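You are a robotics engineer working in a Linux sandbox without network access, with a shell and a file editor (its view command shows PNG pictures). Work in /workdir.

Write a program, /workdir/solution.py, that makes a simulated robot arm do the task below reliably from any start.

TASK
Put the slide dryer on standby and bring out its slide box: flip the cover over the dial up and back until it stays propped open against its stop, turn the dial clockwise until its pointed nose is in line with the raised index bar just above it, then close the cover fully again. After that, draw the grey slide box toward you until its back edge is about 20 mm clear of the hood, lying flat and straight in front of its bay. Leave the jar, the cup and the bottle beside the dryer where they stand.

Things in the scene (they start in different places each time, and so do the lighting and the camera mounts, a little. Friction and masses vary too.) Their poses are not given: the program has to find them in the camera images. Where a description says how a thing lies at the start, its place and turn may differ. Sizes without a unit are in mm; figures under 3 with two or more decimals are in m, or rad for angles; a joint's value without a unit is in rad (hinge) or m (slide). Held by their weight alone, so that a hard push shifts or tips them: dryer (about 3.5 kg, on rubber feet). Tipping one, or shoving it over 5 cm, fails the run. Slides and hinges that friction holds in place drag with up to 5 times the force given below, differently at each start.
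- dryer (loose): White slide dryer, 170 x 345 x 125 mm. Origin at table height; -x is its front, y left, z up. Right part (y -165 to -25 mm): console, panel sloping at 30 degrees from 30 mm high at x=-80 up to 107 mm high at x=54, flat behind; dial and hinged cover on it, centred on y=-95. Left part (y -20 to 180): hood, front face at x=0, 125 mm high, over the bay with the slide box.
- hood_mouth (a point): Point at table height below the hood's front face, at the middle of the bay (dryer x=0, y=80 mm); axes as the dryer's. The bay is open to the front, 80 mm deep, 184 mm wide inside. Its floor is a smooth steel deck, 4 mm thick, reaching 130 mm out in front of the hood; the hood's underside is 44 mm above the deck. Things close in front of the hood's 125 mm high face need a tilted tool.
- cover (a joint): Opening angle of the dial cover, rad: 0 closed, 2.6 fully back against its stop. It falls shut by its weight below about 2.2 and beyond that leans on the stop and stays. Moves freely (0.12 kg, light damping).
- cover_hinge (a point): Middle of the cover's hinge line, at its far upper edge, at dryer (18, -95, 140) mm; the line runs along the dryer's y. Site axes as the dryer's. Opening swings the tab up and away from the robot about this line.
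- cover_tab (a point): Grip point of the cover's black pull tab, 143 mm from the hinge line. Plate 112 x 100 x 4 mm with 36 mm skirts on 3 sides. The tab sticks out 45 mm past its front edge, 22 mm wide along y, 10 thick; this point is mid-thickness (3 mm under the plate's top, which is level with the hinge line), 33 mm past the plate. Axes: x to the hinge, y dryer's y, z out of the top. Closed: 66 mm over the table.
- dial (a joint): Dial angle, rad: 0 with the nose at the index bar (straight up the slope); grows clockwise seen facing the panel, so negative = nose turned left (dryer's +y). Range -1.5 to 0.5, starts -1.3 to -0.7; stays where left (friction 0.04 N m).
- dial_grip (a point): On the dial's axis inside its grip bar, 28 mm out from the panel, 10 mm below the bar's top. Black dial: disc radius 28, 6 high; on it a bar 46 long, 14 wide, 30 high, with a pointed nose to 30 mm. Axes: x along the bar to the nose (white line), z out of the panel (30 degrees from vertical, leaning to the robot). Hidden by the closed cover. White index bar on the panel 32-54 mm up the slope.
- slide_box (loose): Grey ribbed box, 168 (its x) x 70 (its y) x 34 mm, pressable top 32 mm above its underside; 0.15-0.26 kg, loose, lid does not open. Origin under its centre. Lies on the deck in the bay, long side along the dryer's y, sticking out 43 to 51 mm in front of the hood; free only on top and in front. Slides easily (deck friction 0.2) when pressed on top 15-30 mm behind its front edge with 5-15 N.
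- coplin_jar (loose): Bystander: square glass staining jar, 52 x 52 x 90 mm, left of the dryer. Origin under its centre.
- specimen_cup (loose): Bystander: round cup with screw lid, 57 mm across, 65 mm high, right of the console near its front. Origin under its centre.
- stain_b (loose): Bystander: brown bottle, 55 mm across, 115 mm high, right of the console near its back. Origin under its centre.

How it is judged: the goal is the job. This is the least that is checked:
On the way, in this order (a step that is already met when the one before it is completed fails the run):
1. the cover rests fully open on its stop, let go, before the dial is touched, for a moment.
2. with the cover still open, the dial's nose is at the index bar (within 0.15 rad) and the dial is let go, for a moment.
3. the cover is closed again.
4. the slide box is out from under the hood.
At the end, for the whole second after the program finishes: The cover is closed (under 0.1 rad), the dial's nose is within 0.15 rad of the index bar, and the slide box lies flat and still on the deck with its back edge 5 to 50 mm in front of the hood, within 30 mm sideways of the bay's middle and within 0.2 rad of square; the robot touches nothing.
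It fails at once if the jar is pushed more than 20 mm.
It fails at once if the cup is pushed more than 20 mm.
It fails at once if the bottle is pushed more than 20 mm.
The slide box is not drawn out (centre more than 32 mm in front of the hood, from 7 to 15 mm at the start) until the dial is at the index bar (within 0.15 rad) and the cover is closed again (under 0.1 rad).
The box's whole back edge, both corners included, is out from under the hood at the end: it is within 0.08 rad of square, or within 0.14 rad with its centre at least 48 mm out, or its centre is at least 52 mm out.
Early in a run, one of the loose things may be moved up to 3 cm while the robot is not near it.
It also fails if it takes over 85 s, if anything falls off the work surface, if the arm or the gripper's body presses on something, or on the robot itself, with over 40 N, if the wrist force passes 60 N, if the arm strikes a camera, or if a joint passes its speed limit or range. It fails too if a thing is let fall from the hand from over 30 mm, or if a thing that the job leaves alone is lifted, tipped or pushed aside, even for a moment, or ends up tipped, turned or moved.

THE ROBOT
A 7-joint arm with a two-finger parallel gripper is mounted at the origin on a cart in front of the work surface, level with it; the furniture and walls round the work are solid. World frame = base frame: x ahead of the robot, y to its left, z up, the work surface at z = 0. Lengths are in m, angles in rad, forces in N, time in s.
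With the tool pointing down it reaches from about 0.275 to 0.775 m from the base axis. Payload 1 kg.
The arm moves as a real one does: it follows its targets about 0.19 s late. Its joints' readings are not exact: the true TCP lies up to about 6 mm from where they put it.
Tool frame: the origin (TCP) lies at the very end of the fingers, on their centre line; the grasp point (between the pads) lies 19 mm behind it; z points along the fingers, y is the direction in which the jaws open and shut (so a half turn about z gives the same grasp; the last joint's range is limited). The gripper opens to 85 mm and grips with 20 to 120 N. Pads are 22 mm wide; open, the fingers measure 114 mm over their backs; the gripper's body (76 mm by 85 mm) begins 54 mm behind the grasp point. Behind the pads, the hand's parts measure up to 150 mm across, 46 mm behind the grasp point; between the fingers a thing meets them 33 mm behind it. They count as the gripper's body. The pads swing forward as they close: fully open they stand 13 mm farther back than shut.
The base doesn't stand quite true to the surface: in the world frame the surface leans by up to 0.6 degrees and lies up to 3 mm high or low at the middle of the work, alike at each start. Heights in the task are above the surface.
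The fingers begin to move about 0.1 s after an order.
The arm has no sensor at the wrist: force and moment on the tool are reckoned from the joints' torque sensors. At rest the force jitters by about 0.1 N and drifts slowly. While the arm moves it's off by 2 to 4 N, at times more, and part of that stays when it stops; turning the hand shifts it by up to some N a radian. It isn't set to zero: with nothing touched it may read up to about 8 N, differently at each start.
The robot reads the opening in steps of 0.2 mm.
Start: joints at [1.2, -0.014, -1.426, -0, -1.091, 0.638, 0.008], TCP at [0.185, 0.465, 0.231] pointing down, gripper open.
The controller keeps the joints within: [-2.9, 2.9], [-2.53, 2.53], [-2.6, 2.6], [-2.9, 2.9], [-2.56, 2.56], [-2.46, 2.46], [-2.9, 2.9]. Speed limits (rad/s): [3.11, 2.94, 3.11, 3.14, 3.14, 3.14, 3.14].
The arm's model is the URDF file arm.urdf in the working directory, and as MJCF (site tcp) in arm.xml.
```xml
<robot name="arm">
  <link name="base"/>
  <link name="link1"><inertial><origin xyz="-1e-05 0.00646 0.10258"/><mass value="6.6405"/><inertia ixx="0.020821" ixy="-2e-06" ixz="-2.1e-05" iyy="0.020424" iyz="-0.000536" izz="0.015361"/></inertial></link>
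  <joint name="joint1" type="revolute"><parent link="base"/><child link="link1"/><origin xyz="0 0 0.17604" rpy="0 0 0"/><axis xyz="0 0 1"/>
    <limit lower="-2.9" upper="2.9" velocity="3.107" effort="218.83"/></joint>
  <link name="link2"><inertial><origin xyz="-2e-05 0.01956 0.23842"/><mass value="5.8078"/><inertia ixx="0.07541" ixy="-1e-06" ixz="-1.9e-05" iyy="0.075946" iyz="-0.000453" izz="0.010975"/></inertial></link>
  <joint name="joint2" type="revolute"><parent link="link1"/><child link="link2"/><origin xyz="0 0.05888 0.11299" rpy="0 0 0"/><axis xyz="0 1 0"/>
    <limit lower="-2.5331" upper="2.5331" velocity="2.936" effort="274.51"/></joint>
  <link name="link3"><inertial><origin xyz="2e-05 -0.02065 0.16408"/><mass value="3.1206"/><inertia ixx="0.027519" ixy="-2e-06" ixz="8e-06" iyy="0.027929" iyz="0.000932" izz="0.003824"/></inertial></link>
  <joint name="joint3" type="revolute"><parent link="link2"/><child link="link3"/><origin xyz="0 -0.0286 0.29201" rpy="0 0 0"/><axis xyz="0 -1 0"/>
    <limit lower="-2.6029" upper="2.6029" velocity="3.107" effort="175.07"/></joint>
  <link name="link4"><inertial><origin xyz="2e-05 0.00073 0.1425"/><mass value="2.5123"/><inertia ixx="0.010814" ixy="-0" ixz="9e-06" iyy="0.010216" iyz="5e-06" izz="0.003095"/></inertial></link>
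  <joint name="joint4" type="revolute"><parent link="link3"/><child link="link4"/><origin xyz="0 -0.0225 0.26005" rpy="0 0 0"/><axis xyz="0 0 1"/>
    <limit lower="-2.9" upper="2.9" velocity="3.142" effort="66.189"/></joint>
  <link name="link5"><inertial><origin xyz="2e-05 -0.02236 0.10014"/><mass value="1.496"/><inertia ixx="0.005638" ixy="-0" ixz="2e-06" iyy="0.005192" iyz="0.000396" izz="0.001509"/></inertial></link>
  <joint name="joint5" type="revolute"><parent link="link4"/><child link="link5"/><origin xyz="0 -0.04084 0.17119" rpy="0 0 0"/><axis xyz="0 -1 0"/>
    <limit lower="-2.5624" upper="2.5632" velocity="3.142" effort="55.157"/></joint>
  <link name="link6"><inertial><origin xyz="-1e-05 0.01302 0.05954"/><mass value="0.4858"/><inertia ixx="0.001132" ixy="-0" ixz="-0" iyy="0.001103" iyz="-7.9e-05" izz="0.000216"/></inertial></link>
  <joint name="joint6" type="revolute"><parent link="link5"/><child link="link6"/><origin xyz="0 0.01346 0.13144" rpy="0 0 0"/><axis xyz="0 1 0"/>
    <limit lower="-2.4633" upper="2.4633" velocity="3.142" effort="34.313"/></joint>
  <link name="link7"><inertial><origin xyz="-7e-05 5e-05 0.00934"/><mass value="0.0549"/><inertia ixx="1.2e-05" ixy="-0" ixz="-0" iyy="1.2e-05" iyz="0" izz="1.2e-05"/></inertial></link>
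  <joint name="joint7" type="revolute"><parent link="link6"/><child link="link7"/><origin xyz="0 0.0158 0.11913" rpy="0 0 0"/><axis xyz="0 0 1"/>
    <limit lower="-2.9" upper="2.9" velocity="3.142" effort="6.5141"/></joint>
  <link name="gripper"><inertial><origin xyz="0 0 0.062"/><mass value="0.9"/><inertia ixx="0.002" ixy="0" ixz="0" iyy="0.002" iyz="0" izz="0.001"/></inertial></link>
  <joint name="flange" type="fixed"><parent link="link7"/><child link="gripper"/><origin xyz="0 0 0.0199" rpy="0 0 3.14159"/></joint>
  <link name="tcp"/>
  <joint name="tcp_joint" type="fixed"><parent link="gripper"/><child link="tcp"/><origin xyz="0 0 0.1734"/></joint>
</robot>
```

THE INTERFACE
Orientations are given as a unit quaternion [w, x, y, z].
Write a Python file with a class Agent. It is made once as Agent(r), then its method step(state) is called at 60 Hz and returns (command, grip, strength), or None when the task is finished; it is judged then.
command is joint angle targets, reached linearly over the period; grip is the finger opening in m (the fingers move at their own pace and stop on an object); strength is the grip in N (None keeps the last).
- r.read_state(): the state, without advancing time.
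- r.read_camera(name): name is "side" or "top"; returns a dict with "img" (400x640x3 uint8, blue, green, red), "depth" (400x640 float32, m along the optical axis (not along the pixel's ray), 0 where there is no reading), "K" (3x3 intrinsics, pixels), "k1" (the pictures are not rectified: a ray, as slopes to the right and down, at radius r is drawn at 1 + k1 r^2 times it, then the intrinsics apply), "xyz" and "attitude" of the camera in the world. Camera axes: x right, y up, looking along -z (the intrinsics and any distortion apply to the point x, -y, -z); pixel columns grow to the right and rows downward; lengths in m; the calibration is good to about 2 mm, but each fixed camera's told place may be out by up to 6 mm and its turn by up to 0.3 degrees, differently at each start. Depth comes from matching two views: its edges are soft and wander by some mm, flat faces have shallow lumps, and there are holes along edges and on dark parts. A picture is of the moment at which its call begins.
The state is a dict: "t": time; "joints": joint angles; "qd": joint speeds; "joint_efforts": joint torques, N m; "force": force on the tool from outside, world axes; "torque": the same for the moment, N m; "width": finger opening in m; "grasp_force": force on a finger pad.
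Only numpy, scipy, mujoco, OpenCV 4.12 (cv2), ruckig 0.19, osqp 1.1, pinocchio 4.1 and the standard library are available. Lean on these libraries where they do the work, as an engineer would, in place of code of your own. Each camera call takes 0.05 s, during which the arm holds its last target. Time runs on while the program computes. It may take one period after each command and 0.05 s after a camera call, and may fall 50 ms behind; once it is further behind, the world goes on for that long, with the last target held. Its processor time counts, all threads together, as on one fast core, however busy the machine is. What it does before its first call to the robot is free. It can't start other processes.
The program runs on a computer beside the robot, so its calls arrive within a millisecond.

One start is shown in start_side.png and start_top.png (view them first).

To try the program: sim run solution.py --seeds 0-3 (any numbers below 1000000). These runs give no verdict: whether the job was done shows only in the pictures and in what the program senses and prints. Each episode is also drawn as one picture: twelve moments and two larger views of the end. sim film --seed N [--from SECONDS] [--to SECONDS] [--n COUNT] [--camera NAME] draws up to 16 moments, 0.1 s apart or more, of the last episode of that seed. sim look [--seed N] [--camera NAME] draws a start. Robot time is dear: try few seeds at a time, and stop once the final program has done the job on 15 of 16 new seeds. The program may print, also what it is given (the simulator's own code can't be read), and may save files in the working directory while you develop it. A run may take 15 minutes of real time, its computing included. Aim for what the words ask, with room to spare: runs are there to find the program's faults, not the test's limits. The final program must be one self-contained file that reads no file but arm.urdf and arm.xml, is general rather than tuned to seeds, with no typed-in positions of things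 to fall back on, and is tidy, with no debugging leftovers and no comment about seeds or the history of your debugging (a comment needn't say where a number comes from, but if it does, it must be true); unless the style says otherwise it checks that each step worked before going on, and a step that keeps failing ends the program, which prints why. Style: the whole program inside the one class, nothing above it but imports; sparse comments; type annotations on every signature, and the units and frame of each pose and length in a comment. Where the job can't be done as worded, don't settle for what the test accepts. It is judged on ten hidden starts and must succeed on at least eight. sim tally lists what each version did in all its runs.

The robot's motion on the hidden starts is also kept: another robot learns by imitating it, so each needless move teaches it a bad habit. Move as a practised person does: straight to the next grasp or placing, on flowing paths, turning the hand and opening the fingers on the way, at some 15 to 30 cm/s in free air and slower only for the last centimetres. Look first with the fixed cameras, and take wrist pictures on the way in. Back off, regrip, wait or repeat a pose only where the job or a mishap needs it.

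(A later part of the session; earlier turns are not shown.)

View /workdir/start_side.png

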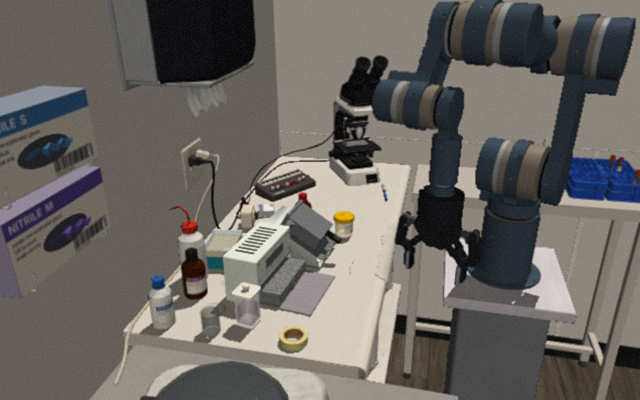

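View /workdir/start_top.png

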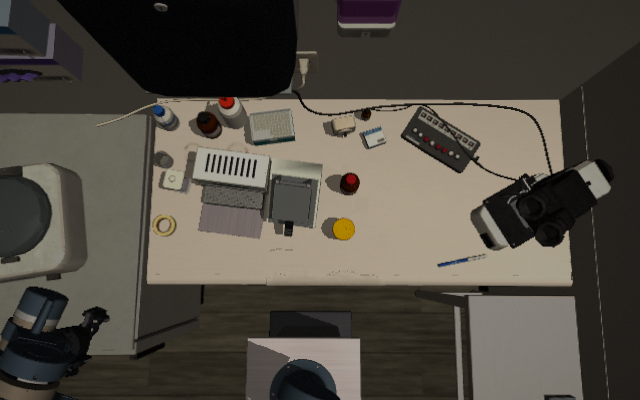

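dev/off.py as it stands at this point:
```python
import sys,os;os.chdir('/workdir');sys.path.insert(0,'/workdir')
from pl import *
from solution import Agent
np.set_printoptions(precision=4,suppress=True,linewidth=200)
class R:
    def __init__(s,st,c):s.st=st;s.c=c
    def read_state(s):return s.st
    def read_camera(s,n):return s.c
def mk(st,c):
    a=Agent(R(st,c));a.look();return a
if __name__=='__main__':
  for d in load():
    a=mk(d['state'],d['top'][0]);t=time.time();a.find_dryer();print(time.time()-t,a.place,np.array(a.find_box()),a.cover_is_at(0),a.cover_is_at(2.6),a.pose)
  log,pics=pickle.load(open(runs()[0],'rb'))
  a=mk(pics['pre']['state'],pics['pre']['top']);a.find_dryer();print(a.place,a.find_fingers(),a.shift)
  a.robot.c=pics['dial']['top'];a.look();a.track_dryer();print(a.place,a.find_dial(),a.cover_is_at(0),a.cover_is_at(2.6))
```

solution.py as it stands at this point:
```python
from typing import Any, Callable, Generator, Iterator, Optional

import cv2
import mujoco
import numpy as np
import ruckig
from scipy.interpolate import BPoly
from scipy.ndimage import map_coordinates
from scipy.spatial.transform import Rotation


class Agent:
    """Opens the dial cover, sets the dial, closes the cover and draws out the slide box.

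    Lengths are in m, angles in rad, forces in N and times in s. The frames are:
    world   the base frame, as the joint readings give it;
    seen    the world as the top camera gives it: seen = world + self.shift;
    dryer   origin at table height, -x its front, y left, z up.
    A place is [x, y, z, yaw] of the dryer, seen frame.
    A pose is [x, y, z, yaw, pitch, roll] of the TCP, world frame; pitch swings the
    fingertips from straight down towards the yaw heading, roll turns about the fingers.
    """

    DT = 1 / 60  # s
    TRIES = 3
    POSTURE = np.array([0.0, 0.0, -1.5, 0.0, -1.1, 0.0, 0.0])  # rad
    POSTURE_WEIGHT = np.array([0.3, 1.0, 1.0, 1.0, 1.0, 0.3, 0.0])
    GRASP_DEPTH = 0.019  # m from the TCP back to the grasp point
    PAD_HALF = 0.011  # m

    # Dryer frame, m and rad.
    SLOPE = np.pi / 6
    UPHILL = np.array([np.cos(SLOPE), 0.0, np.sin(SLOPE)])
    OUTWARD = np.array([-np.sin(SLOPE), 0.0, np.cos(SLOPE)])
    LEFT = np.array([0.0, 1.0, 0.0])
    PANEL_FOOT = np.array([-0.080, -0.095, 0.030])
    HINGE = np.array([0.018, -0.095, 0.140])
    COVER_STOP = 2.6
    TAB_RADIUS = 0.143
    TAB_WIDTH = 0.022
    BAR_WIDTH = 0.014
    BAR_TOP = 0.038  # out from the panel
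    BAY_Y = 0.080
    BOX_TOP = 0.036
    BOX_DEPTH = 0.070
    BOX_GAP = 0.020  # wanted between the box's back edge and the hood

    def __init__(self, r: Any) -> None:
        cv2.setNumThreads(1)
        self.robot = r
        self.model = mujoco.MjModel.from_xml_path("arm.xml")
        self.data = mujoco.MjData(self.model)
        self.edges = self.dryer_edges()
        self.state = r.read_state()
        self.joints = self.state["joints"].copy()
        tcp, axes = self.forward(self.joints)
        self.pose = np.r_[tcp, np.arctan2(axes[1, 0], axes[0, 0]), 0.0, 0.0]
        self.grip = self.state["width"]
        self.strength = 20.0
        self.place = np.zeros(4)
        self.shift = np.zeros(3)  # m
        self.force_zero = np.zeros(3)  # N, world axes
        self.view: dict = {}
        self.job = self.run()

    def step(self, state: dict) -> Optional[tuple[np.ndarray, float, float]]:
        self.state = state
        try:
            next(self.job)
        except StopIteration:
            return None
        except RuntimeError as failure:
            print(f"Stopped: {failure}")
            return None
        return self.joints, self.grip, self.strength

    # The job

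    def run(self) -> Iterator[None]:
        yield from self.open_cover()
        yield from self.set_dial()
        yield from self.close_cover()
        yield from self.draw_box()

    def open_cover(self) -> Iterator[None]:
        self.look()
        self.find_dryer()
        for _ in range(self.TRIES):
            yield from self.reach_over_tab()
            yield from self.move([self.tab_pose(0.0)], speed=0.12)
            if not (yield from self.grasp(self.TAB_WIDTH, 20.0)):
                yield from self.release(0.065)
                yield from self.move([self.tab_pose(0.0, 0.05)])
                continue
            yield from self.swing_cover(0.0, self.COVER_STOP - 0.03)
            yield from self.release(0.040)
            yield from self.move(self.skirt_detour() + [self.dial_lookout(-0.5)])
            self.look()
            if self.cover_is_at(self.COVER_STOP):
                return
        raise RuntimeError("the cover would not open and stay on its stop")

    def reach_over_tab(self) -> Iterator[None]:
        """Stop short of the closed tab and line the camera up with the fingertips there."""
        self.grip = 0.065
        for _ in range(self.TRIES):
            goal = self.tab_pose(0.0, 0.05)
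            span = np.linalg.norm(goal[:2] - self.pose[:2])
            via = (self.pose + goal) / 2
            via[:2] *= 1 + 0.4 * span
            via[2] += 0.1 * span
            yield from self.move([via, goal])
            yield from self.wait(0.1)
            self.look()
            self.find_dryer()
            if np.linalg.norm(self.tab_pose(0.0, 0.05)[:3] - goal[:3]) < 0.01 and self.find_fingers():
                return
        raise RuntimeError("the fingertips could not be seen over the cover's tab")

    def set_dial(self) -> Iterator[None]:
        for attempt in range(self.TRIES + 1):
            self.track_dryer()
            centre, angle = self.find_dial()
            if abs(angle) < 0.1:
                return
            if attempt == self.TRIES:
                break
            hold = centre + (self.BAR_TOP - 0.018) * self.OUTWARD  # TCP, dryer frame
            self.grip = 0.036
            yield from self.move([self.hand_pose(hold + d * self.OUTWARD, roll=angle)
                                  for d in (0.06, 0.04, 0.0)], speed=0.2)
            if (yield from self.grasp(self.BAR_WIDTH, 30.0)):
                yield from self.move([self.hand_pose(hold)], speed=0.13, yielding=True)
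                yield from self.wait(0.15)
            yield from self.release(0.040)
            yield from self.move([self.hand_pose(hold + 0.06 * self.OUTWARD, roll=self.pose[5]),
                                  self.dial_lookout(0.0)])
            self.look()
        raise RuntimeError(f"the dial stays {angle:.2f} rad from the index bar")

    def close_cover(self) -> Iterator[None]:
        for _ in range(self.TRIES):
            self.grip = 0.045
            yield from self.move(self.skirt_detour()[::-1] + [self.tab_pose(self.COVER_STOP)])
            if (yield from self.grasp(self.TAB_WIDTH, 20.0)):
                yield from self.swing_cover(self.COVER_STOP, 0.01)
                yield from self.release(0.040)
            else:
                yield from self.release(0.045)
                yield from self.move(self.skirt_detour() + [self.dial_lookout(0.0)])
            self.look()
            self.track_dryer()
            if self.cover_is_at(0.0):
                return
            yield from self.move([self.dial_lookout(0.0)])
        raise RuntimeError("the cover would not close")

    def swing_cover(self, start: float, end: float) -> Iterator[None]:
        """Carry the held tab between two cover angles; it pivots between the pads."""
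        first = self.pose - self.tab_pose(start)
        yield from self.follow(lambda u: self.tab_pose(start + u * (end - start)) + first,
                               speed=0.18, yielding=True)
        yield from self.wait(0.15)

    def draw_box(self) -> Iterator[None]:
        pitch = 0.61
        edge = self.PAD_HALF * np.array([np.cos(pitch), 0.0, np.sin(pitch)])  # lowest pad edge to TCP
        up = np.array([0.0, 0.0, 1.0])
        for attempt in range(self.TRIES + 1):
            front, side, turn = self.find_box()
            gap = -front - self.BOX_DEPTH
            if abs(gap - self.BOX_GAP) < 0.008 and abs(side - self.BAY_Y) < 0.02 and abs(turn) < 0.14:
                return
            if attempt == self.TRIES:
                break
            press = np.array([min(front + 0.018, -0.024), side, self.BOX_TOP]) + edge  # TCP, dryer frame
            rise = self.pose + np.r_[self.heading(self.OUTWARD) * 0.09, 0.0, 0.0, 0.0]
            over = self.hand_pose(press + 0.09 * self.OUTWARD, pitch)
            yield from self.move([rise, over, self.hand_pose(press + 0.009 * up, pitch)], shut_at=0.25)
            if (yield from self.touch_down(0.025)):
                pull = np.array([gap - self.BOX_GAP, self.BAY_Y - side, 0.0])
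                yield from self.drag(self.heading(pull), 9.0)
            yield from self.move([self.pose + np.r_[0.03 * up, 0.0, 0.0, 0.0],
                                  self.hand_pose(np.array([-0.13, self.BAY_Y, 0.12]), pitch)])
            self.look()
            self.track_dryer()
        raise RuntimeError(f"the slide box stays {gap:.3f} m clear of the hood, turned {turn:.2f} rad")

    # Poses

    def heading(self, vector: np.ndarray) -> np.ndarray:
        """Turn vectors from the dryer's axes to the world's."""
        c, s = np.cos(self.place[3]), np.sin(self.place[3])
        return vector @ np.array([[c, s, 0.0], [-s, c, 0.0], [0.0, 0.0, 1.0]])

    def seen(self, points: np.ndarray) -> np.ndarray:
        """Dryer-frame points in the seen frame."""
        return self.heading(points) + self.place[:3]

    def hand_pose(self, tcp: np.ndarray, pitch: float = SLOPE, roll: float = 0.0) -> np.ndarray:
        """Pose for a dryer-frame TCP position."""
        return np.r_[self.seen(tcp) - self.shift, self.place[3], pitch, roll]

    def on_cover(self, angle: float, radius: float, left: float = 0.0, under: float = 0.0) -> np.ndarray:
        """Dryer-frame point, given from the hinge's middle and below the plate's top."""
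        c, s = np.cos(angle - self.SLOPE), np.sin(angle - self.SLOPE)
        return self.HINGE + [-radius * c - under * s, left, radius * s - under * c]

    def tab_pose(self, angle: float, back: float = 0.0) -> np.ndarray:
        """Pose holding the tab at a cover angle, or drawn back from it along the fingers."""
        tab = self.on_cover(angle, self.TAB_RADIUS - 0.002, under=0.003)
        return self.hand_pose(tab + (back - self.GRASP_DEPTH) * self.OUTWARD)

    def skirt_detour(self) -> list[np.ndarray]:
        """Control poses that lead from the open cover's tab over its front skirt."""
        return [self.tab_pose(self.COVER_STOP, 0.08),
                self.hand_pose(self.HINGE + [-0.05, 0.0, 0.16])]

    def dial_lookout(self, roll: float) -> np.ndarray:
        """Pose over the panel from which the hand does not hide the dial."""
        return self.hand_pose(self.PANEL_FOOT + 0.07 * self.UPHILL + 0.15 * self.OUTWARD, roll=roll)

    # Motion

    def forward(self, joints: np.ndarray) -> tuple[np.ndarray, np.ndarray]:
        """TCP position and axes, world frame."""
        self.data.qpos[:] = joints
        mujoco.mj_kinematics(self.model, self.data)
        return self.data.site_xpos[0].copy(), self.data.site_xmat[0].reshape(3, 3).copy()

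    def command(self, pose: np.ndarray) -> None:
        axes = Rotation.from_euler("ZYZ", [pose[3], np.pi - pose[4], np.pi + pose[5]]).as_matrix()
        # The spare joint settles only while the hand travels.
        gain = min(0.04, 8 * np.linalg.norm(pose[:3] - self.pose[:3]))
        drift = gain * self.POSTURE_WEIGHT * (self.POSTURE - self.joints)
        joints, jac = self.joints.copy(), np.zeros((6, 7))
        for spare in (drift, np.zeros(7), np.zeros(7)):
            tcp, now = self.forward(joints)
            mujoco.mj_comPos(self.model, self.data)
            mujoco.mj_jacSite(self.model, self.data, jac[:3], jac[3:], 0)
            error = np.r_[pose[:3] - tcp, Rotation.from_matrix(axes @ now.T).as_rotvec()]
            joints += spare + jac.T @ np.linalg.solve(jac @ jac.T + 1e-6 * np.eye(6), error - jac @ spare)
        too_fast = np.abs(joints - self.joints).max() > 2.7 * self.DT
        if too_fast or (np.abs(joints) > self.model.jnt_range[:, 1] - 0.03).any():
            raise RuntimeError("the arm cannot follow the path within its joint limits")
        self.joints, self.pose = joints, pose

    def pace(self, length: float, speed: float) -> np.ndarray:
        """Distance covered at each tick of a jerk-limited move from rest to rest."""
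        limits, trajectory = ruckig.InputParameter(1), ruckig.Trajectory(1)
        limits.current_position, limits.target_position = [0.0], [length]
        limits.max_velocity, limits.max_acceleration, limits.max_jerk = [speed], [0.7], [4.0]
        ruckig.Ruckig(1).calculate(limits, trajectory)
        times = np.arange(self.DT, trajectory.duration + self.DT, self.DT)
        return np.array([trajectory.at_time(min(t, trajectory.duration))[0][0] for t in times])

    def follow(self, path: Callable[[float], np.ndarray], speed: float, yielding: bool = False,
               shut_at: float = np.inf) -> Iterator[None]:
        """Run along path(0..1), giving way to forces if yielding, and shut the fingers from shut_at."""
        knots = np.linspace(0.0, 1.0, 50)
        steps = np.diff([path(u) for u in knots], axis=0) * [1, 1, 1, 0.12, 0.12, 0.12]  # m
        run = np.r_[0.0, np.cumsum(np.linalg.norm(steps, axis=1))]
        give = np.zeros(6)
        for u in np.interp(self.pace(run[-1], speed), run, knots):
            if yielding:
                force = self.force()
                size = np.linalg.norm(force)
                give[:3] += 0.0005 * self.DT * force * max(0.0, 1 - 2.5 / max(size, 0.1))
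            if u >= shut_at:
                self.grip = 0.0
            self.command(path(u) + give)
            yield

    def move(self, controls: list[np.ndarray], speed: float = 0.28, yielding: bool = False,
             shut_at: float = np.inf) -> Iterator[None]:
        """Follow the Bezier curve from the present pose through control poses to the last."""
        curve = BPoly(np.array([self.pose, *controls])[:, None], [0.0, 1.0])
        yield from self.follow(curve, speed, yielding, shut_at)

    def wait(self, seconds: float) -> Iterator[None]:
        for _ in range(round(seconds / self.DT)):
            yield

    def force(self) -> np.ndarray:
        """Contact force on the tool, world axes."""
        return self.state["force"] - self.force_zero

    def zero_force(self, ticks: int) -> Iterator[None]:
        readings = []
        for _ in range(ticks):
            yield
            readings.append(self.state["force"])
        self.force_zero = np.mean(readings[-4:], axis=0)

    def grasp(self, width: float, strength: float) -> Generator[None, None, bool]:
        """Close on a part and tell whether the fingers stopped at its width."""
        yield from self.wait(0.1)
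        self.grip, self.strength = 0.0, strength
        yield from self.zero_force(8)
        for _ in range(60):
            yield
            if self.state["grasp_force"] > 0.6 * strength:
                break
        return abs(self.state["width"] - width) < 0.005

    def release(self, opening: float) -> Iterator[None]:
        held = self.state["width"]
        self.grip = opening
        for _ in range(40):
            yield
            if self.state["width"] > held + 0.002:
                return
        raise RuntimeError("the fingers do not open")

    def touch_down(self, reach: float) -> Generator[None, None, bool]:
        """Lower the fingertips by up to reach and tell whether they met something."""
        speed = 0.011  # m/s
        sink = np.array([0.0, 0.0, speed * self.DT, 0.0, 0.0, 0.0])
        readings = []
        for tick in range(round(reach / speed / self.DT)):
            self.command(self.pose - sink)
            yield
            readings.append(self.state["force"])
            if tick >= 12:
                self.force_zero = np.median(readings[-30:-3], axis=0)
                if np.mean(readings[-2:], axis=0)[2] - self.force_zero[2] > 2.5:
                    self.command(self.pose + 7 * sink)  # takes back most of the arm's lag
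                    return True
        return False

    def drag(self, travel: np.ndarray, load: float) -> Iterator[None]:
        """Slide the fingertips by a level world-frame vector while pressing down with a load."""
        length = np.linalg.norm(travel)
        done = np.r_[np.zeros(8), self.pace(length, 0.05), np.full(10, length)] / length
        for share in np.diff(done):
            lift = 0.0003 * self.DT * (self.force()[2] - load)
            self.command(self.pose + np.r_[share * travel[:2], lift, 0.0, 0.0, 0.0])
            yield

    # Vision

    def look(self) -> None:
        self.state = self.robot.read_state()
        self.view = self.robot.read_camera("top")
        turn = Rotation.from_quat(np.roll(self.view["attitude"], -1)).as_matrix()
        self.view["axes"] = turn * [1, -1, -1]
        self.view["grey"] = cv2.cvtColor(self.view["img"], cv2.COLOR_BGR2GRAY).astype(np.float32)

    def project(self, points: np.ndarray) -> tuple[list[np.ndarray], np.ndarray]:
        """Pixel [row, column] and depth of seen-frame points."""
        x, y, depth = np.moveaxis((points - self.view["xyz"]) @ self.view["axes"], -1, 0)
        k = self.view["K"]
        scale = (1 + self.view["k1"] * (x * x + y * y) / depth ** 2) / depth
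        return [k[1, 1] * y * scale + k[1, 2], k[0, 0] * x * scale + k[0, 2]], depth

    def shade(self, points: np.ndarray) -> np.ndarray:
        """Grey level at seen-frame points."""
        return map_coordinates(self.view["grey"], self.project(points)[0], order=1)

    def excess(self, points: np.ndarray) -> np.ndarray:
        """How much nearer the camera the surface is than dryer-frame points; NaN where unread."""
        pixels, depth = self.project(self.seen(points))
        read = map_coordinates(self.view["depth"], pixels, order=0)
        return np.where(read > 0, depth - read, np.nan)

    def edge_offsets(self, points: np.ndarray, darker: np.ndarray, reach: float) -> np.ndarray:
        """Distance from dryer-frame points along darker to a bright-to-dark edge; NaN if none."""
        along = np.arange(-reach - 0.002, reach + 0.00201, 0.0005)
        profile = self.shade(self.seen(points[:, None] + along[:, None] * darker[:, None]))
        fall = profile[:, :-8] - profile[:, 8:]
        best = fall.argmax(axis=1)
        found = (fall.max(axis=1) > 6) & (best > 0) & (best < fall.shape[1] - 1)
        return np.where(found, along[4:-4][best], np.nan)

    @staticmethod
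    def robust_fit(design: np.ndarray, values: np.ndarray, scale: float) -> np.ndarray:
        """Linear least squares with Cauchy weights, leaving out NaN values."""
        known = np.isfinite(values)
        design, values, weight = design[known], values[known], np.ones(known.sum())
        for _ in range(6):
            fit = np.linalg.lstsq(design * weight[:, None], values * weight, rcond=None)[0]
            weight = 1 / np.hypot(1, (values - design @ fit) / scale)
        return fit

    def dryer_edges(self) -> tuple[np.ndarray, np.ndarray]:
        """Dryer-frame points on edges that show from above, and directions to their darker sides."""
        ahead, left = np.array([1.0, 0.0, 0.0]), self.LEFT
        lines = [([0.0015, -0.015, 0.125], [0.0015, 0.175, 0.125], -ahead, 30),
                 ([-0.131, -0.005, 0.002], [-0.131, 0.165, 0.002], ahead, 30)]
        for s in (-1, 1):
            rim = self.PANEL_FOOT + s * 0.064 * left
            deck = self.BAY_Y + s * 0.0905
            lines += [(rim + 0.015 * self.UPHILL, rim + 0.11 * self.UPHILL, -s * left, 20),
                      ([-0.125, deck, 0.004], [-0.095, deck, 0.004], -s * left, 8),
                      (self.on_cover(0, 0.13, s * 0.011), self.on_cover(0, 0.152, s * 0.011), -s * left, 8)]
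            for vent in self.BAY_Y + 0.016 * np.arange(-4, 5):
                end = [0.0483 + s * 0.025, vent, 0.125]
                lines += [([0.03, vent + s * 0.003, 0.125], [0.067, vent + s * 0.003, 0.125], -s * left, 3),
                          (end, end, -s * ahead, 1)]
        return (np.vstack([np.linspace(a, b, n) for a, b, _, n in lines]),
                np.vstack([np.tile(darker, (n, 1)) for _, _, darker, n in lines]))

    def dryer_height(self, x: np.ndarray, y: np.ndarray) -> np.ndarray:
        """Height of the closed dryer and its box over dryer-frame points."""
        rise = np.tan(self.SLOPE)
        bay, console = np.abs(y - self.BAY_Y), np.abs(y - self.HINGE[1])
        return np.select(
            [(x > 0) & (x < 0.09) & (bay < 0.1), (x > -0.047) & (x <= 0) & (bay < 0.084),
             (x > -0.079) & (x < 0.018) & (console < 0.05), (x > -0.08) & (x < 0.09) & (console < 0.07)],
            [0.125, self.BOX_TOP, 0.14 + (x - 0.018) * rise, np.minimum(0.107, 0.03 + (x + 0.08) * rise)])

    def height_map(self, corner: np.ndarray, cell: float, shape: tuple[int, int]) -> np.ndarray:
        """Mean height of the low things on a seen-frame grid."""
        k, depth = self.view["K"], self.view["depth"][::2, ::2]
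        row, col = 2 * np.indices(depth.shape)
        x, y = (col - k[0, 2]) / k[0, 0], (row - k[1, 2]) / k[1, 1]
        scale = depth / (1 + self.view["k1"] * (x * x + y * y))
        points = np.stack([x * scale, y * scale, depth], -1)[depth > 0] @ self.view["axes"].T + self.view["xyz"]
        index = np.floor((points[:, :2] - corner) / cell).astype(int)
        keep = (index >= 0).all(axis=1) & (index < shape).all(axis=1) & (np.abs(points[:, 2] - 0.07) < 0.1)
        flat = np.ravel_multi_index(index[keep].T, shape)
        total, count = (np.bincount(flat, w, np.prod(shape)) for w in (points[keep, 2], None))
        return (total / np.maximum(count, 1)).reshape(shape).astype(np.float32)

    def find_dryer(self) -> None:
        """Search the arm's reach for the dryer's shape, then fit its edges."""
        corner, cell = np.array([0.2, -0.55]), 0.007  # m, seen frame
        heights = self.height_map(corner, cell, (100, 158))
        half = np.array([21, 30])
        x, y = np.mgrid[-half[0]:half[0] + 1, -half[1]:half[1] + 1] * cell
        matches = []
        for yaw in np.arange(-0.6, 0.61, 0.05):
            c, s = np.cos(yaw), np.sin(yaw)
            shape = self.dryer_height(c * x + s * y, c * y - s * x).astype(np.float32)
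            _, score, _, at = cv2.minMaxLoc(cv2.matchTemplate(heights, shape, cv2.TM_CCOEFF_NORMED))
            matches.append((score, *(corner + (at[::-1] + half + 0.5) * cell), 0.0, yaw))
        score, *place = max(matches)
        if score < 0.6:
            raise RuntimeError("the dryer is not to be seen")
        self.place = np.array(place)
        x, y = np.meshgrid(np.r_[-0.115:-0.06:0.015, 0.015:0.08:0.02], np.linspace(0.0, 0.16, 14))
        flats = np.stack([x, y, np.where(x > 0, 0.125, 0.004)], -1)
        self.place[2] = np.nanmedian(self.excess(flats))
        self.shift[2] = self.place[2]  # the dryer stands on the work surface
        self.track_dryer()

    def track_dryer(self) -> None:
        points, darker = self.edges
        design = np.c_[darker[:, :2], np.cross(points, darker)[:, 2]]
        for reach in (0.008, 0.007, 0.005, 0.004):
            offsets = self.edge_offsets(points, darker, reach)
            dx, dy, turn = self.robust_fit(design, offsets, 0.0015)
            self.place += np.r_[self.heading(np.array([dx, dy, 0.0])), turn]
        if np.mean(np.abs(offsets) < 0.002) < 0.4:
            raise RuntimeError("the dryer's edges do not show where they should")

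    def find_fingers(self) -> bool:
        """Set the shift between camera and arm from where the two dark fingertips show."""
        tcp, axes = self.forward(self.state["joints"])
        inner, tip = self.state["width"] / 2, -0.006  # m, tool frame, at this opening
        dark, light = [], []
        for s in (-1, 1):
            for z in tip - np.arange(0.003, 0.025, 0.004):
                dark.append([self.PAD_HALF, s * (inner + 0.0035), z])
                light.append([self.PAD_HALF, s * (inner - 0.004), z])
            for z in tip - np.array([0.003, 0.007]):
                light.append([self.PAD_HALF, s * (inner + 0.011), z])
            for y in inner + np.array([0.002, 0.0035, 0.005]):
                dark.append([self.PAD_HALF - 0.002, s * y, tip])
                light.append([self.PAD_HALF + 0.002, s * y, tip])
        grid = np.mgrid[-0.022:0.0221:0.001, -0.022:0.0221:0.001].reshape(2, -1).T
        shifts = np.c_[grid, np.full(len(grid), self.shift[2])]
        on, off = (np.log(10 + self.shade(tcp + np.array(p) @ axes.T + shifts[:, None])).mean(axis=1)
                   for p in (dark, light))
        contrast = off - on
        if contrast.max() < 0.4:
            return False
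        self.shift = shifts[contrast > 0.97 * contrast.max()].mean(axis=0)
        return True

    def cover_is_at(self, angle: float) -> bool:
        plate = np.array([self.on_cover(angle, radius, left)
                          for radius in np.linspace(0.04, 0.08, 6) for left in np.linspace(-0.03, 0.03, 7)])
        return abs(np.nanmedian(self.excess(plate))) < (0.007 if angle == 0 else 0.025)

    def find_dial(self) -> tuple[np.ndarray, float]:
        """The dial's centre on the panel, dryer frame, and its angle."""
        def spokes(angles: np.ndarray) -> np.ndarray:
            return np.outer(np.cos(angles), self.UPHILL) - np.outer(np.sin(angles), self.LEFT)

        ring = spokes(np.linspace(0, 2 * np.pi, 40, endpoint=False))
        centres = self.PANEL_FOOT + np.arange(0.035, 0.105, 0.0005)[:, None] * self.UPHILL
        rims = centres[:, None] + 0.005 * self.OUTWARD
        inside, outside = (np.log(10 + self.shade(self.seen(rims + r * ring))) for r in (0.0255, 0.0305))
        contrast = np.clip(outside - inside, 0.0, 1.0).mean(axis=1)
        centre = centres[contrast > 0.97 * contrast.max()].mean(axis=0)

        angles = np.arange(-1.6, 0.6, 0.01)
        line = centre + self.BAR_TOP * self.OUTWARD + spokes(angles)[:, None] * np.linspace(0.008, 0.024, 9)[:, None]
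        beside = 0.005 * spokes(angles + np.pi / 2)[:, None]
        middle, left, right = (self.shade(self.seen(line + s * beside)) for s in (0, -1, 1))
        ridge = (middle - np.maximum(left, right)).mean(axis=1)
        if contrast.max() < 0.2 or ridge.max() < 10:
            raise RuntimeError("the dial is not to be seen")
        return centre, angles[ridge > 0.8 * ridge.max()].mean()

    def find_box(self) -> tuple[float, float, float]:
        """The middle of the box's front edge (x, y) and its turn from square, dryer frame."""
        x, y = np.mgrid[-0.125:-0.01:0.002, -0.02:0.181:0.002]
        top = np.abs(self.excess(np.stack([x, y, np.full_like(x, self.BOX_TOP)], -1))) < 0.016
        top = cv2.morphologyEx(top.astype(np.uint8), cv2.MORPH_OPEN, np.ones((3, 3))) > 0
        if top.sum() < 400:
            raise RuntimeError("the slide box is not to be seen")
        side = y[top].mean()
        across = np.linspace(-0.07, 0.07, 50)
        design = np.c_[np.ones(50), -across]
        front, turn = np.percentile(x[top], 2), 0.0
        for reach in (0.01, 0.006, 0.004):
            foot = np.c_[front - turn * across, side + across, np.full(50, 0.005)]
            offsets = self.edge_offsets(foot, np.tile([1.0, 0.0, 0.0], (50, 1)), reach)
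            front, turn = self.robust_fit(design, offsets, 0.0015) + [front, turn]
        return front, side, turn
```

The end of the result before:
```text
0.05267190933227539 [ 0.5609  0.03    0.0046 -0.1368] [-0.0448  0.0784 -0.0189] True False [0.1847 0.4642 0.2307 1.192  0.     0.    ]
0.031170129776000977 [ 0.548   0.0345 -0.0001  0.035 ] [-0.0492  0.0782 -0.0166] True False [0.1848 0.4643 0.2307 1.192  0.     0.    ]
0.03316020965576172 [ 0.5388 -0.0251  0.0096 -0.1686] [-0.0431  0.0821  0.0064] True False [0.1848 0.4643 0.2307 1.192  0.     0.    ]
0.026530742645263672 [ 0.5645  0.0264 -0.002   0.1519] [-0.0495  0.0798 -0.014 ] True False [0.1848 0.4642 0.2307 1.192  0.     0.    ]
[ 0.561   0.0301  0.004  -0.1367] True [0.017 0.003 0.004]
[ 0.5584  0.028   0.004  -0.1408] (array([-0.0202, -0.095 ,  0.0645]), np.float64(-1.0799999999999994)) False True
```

```bash
cd /workdir/dev; cat >> off.py <<'E'
def handpic(a,k=10):
    tcp,ax=a.forward(a.state['joints']);w=a.state['width']/2
    rc=np.array(a.project(tcp+a.shift)[0]);u0=(rc[::-1]-[35,20]).astype(int)
    im=(255*(a.view['img'][u0[1]:u0[1]+50,u0[0]:u0[0]+70]/255.)**.6).astype(np.uint8);im=cv2.resize(im,None,fx=k,fy=k,interpolation=cv2.INTER_CUBIC)
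    for s in(-1,1):
        P=np.array([[.011,s*w,-.006],[.011,s*(w+.007),-.006],[.011,s*(w+.007),-.043],[.011,s*w,-.043]])@ax.T+tcp+a.shift
        uv=(np.array(a.project(P)[0][::-1]).T-u0+.5)*k-.5;cv2.polylines(im,[np.round(uv).astype(np.int32)],True,(0,0,255))
    return im
E
python - <<'E'
from off import *
log,pics=pickle.load(open(runs()[0],'rb'))
a=mk(pics['pre']['state'],pics['pre']['top']);a.find_dryer();i0=handpic(a);a.find_fingers();i1=handpic(a)
a.robot.c=pics['at']['top'];a.robot.st=pics['at']['state'];a.look()
cv2.imwrite('data/o.png',np.hstack([i0,i1,handpic(a)]))
E
```

View /workdir/data/o.png

```text
Traceback (most recent call last):
  File "<stdin>", line 1, in <module>
  File "/workdir/dev/off.py", line 2, in <module>
    from pl import *
ModuleNotFoundError: No module named 'pl'
```

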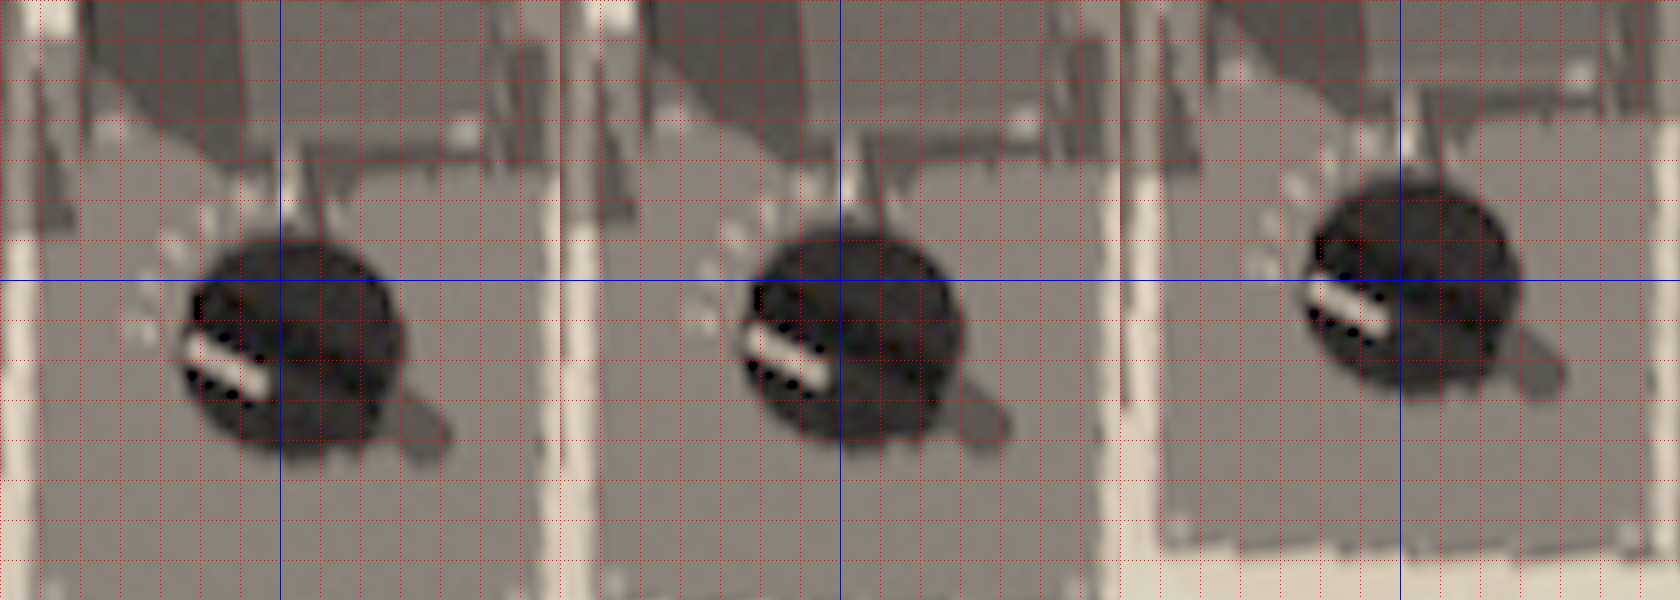

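```bash
cd /workdir/dev; rm ../data/o.png; sed -i "1s#.*#import sys,os;os.chdir('/workdir');sys.path[:0]=['/workdir','/workdir/dev']#" off.py
python - <<'E'
from off import *
log,pics=pickle.load(open(runs()[0],'rb'))
a=mk(pics['pre']['state'],pics['pre']['top']);a.find_dryer();i0=handpic(a);a.find_fingers();i1=handpic(a)
a.robot.c=pics['at']['top'];a.robot.st=pics['at']['state'];a.look()
cv2.imwrite('data/o.png',np.hstack([i0,i1,handpic(a)]))
E
```

View /workdir/data/o.png

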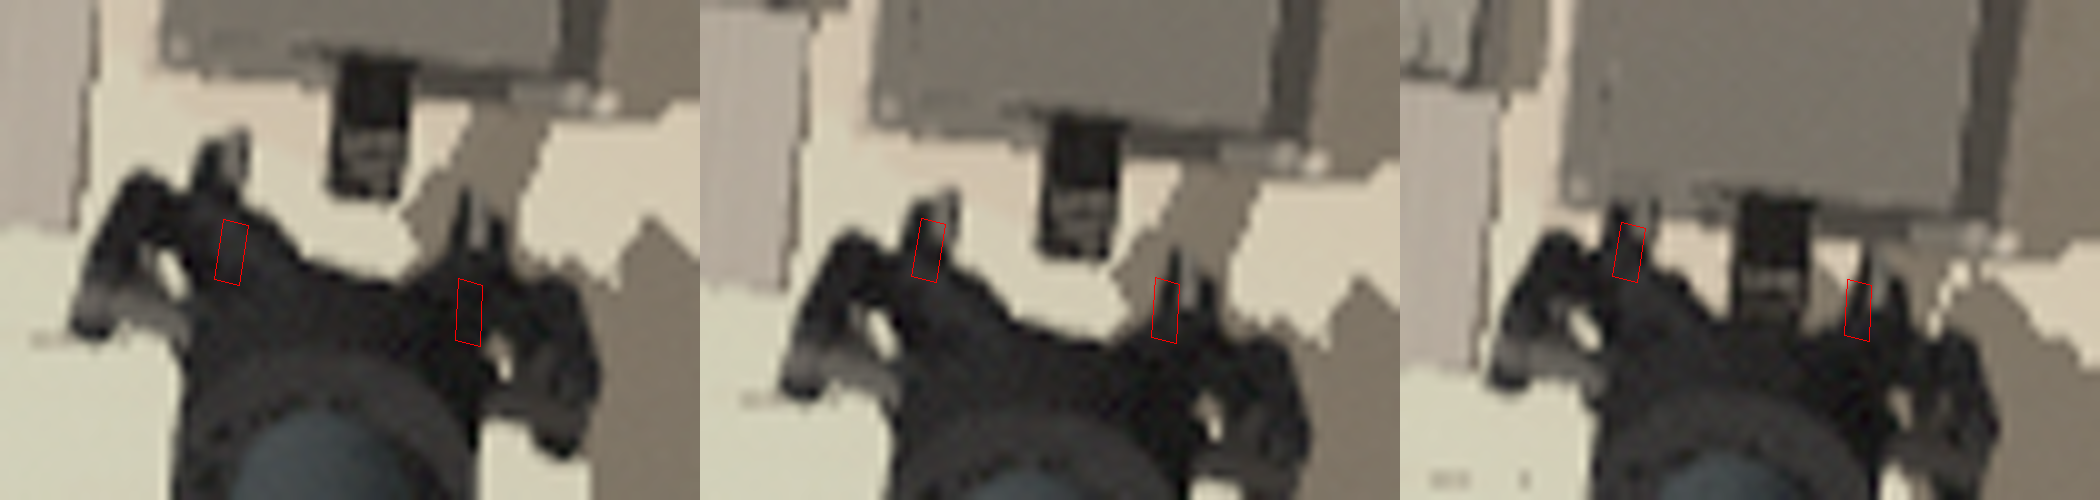

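```bash
cd /workdir; mkdir -p data/old; mv data/run_* data/old; cat solution.py > dev/pre.py; cat >> dev/pre.py <<'E'

import pickle,time
_A=Agent
class Agent(_A):
    def find_fingers(s): return True
    def run(s):
        s.look();s.find_dryer();yield from s.reach_over_tab();yield from s.wait(.3);s.look();s.track_dryer()
        pickle.dump((s.state,s.view,s.robot.read_camera('side'),s.place,s.shift),open('/workdir/data/pre_%d.pkl'%int(time.time()*1e6),'wb'));print(s.place,s.state['joints'])
E
sim run dev/pre.py --seeds 4-9; cd dev; python - <<'E'
from off import *
out=[]
for f in sorted(glob.glob('data/pre_*')):
    st,v,sd,pl,sh=pickle.load(open(f,'rb'));a=mk(st,v);tcp,ax=a.forward(st['joints'])
    z,y=np.mgrid[.04:-.16:-.0004,-.1:.1:.0004];P=np.stack([0*z+.011,y,z],-1)@ax.T+tcp+sh
    r,c=a.project(P)[0];im=cv2.remap(v['img'],c.astype(np.float32),r.astype(np.float32),cv2.INTER_CUBIC);im=(255*(im/255.)**.6).astype(np.uint8)
    im[::50,::4]=(0,0,255);im[::4,::50]=(0,0,255);im[100]=(255,0,0);im[:,250]=(255,0,0);out.append(im)
cv2.imwrite('data/o.png',np.vstack([np.hstack(out[:3]),np.hstack(out[3:])]))
E
```

View /workdir/data/o.png

```text
seed 4: ran (4.58 s)
  peaks (forces smoothed over 0.04 s; joint_speed as a share of its limit): {'wrist_N': 0.63, 'joint_speed': 0.25}
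  printed:
    [ 5.23889682e-01  6.91630633e-02 -9.26856430e-03 -2.42106664e-04] [-0.12537444 -0.67547042 -2.29349095  0.07435553 -1.50438429 -0.50002099
     -0.14939959]
seed 5: ran (4.75 s)
  peaks (forces smoothed over 0.04 s; joint_speed as a share of its limit): {'wrist_N': 0.63, 'joint_speed': 0.2}
  printed:
    [ 0.58938366  0.03794701 -0.00244774 -0.0750117 ] [-0.11403059 -0.46175394 -2.15980115  0.02475987 -1.34510749 -0.42510521
     -0.04940273]
seed 6: ran (4.82 s)
  peaks (forces smoothed over 0.04 s; joint_speed as a share of its limit): {'wrist_N': 0.63, 'joint_speed': 0.24}
  printed:
    [ 0.56181081  0.00745262  0.00447665 -0.03756399] [-0.32988242 -0.51281008 -2.19430126  0.17744842 -1.39387982 -0.43149446
     -0.35891181]
seed 7: ran (4.52 s)
  peaks (forces smoothed over 0.04 s; joint_speed as a share of its limit): {'wrist_N': 0.63, 'joint_speed': 0.18}
  printed:
    [ 5.49483808e-01  9.01225253e-02  3.95059760e-04 -8.67329564e-02] [ 0.1560608  -0.61249812 -2.26454499 -0.14400143 -1.44690016 -0.46365862
      0.29072577]
seed 8: ran (4.95 s)
  peaks (forces smoothed over 0.04 s; joint_speed as a share of its limit): {'wrist_N': 0.65, 'joint_speed': 0.33}
  printed:
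    [ 0.51261042 -0.03950427  0.00476141  0.09681946] [-0.74731018 -0.48690706 -2.19302798  0.43102713 -1.43576272 -0.32649583
     -0.97655663]
seed 9: ran (4.95 s)
  peaks (forces smoothed over 0.04 s; joint_speed as a share of its limit): {'wrist_N': 0.65, 'joint_speed': 0.34}
  printed:
    [ 0.50142107 -0.0483984   0.00258676  0.09380625] [-0.80230318 -0.5017136  -2.20472865  0.44561876 -1.45742623 -0.32385625
     -1.02584738]
seed 4 drawn, picture: /workdir/pics/film_11_4.png
seed 5 drawn, picture: /workdir/pics/film_11_5.png
seed 6 drawn, picture: /workdir/pics/film_11_6.png
seed 7 drawn, picture: /workdir/pics/film_11_7.png
seed 8 drawn, picture: /workdir/pics/film_11_8.png
seed 9 drawn, picture: /workdir/pics/film_11_9.png
6 run
```

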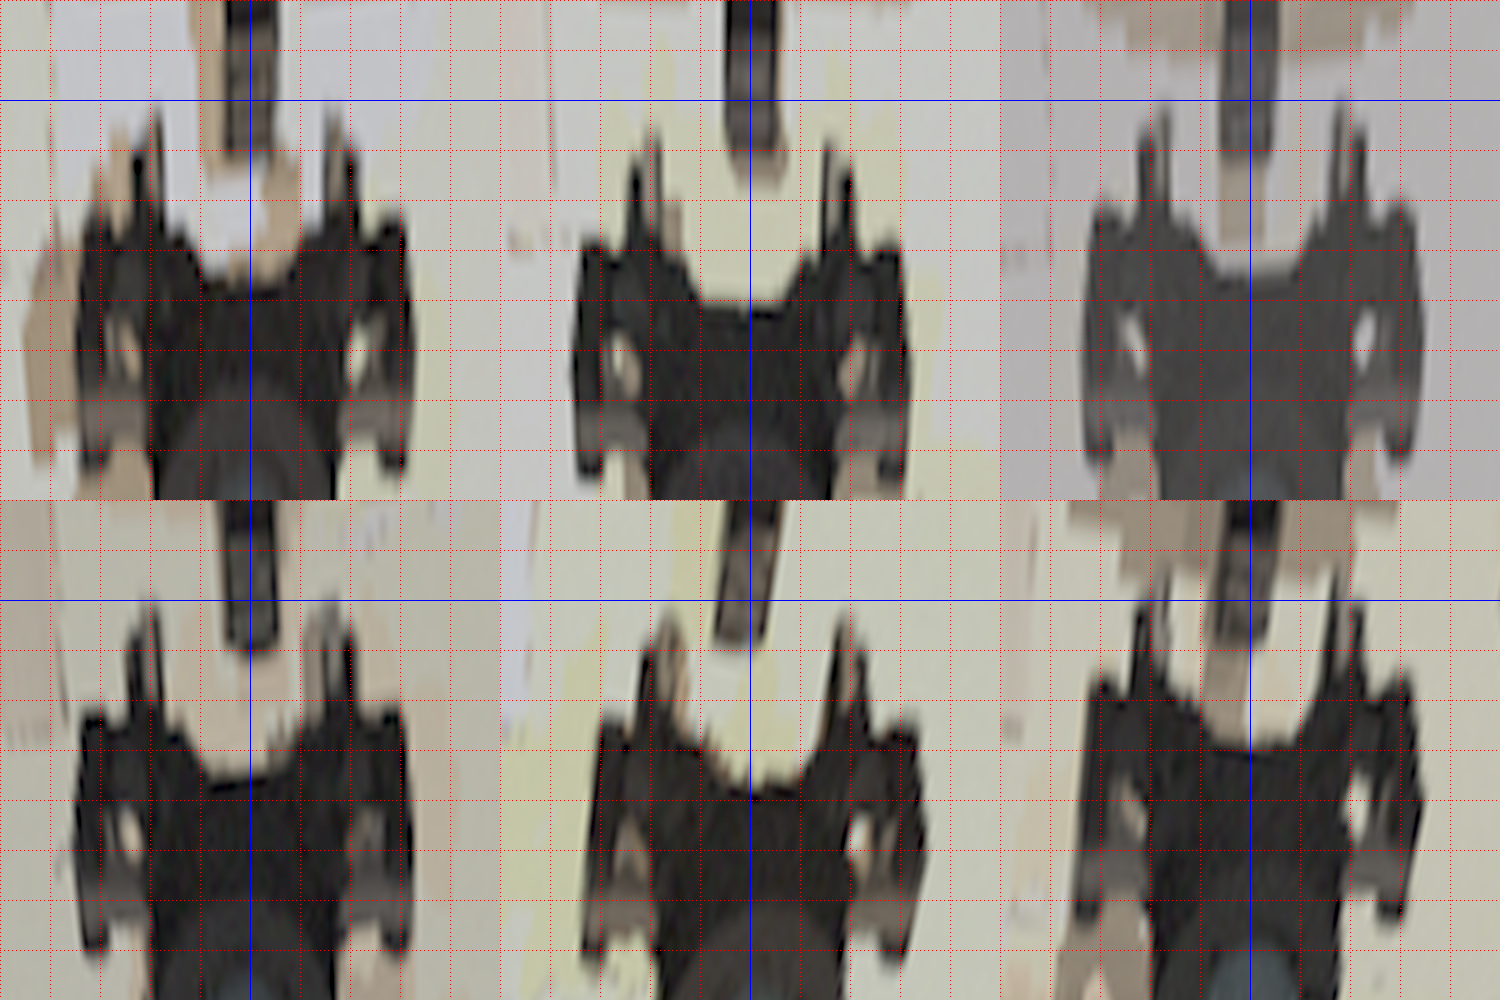

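```bash
cd /workdir; python - <<'E'
s=open('solution.py').read()
a=s.index('    def find_fingers');b=s.index('    def cover_is_at')
s=s[:a]+'''    def hand_edges(self) -> tuple[np.ndarray, np.ndarray]:
        """Tool-frame points on the hand's outline at LOOK_OPENING, and directions into the hand."""
        ahead = np.array([1.0, 0.0, 0.0])
        lines = [([0.0195, -0.008, -0.093], [0.0195, 0.008, -0.093], -ahead, 6)]
        for s in (-1, 1):
            lines += [([0.0135, s * 0.055, -0.052], [0.0135, s * 0.060, -0.052], -ahead, 5),
                      ([-0.0055, s * 0.060, -0.113], [-0.0055, s * 0.064, -0.113], ahead, 4),
                      ([0.0, s * 0.0635, -0.055], [0.0, s * 0.0665, -0.105], -s * self.LEFT, 10)]
        return self.sample(lines)

    def find_hand(self) -> bool:
        """Set the shift between camera and arm from where the hand's dark outline shows."""
        tcp, axes = self.forward(self.state["joints"])
        points, inward = self.hand_edges()
        grid = np.mgrid[-0.024:0.0241:0.001, -0.024:0.0241:0.001].reshape(2, -1).T
        shifts = np.c_[grid, np.full(len(grid), self.shift[2])]
        inside, outside = (self.shade(tcp + (points + d * inward) @ axes.T + shifts[:, None])
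                           for d in (0.0025, -0.0025))
        contrast = ((outside - inside) / (outside + inside + 10)).mean(axis=1)
        if contrast.max() < 0.15:
            return False
        self.shift = np.average(shifts, axis=0, weights=np.maximum(contrast - 0.9 * contrast.max(), 0))
        return True

'''+s[b:]
s=s.replace('''        return (np.vstack([np.linspace(a, b, n) for a, b, _, n in lines]),
                np.vstack([np.tile(darker, (n, 1)) for _, _, darker, n in lines]))
''','''        return self.sample(lines)
''').replace('''    def dryer_edges(''','''    @staticmethod
    def sample(lines: list[tuple]) -> tuple[np.ndarray, np.ndarray]:
        """Points and directions along lines given as (start, end, direction, count)."""
        return (np.vstack([np.linspace(a, b, n) for a, b, _, n in lines]),
                np.vstack([np.tile(direction, (n, 1)) for _, _, direction, n in lines]))

    def dryer_edges(''')
s=s.replace('find_fingers','find_hand').replace('self.grip = 0.065','self.grip = self.LOOK_OPENING').replace('self.release(0.065)','self.release(self.LOOK_OPENING)').replace("    PAD_HALF = 0.011  # m\n","    PAD_HALF = 0.011  # m\n    LOOK_OPENING = 0.065  # m, while the camera measures the hand\n")
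s=s.replace('with the fingertips there','with the hand there').replace("the fingertips could not be seen","the hand could not be seen")
open('solution.py','w').write(s)
E
sed -i s/find_fingers/find_hand/g dev/hook.py dev/off.py
cd dev; python - <<'E'
from off import *
out=[];o2=[]
for f in sorted(glob.glob('data/pre_*')):
    st,v,sd,pl,sh=pickle.load(open(f,'rb'));a=mk(st,v);tcp,ax=a.forward(st['joints']);a.place=pl;a.shift=sh;t=time.time();a.find_hand();sh=a.shift;t=time.time()-t
    p,d=a.hand_edges();a.place=np.r_[tcp+sh,0];o=a.edge_offsets(p@ax.T,d@ax.T,.005)*1e3
    print(t,sh,np.array([np.nanmean(x) for x in np.split(o,[6,11,15,25,30,34])]).round(1))
    z,y=np.mgrid[.04:-.16:-.0004,-.1:.1:.0004];P=np.stack([0*z+.011,y,z],-1)@ax.T+tcp+sh
    r,c=a.project(P)[0];im=cv2.remap(v['img'],c.astype(np.float32),r.astype(np.float32),cv2.INTER_CUBIC);im=(255*(im/255.)**.6).astype(np.uint8)
    im[::50,::4]=(0,0,255);im[::4,::50]=(0,0,255);im[115]=(255,0,0);im[:,250]=(255,0,0);out.append(im)
cv2.imwrite('data/o.png',np.vstack([np.hstack(out[:3]),np.hstack(out[3:])]))
E
```

View /workdir/data/o.png

```text
0.015590667724609375 [-0.0004  0.001  -0.0024] [-3.  -1.2 -1.3 -3.7 -0.9 -1.4 -3.2]
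0.014442682266235352 [-0.0046  0.0031 -0.0093] [-3.7 -0.8 -1.5 -3.7 -0.  -3.  -3.5]
0.013408899307250977 [0.0012 0.0018 0.0045] [-2.5 -0.8 -1.9 -1.  -0.7 -1.8  nan]
0.012300729751586914 [0.0017 0.0028 0.0004] [-2.8 -0.3 -1.5 -3.3 -0.9 -2.4 -3.7]
0.012679100036621094 [-0.0004 -0.0017  0.0048] [-3.7 -1.2 -2.1 -1.3  0.3 -2.  -3.3]
0.012468814849853516 [0.0069 0.0025 0.0026] [-3.6 -0.9 -2.3 -1.9 -0.8 -1.8 -3.3]
<stdin>:6: RuntimeWarning: Mean of empty slice
```

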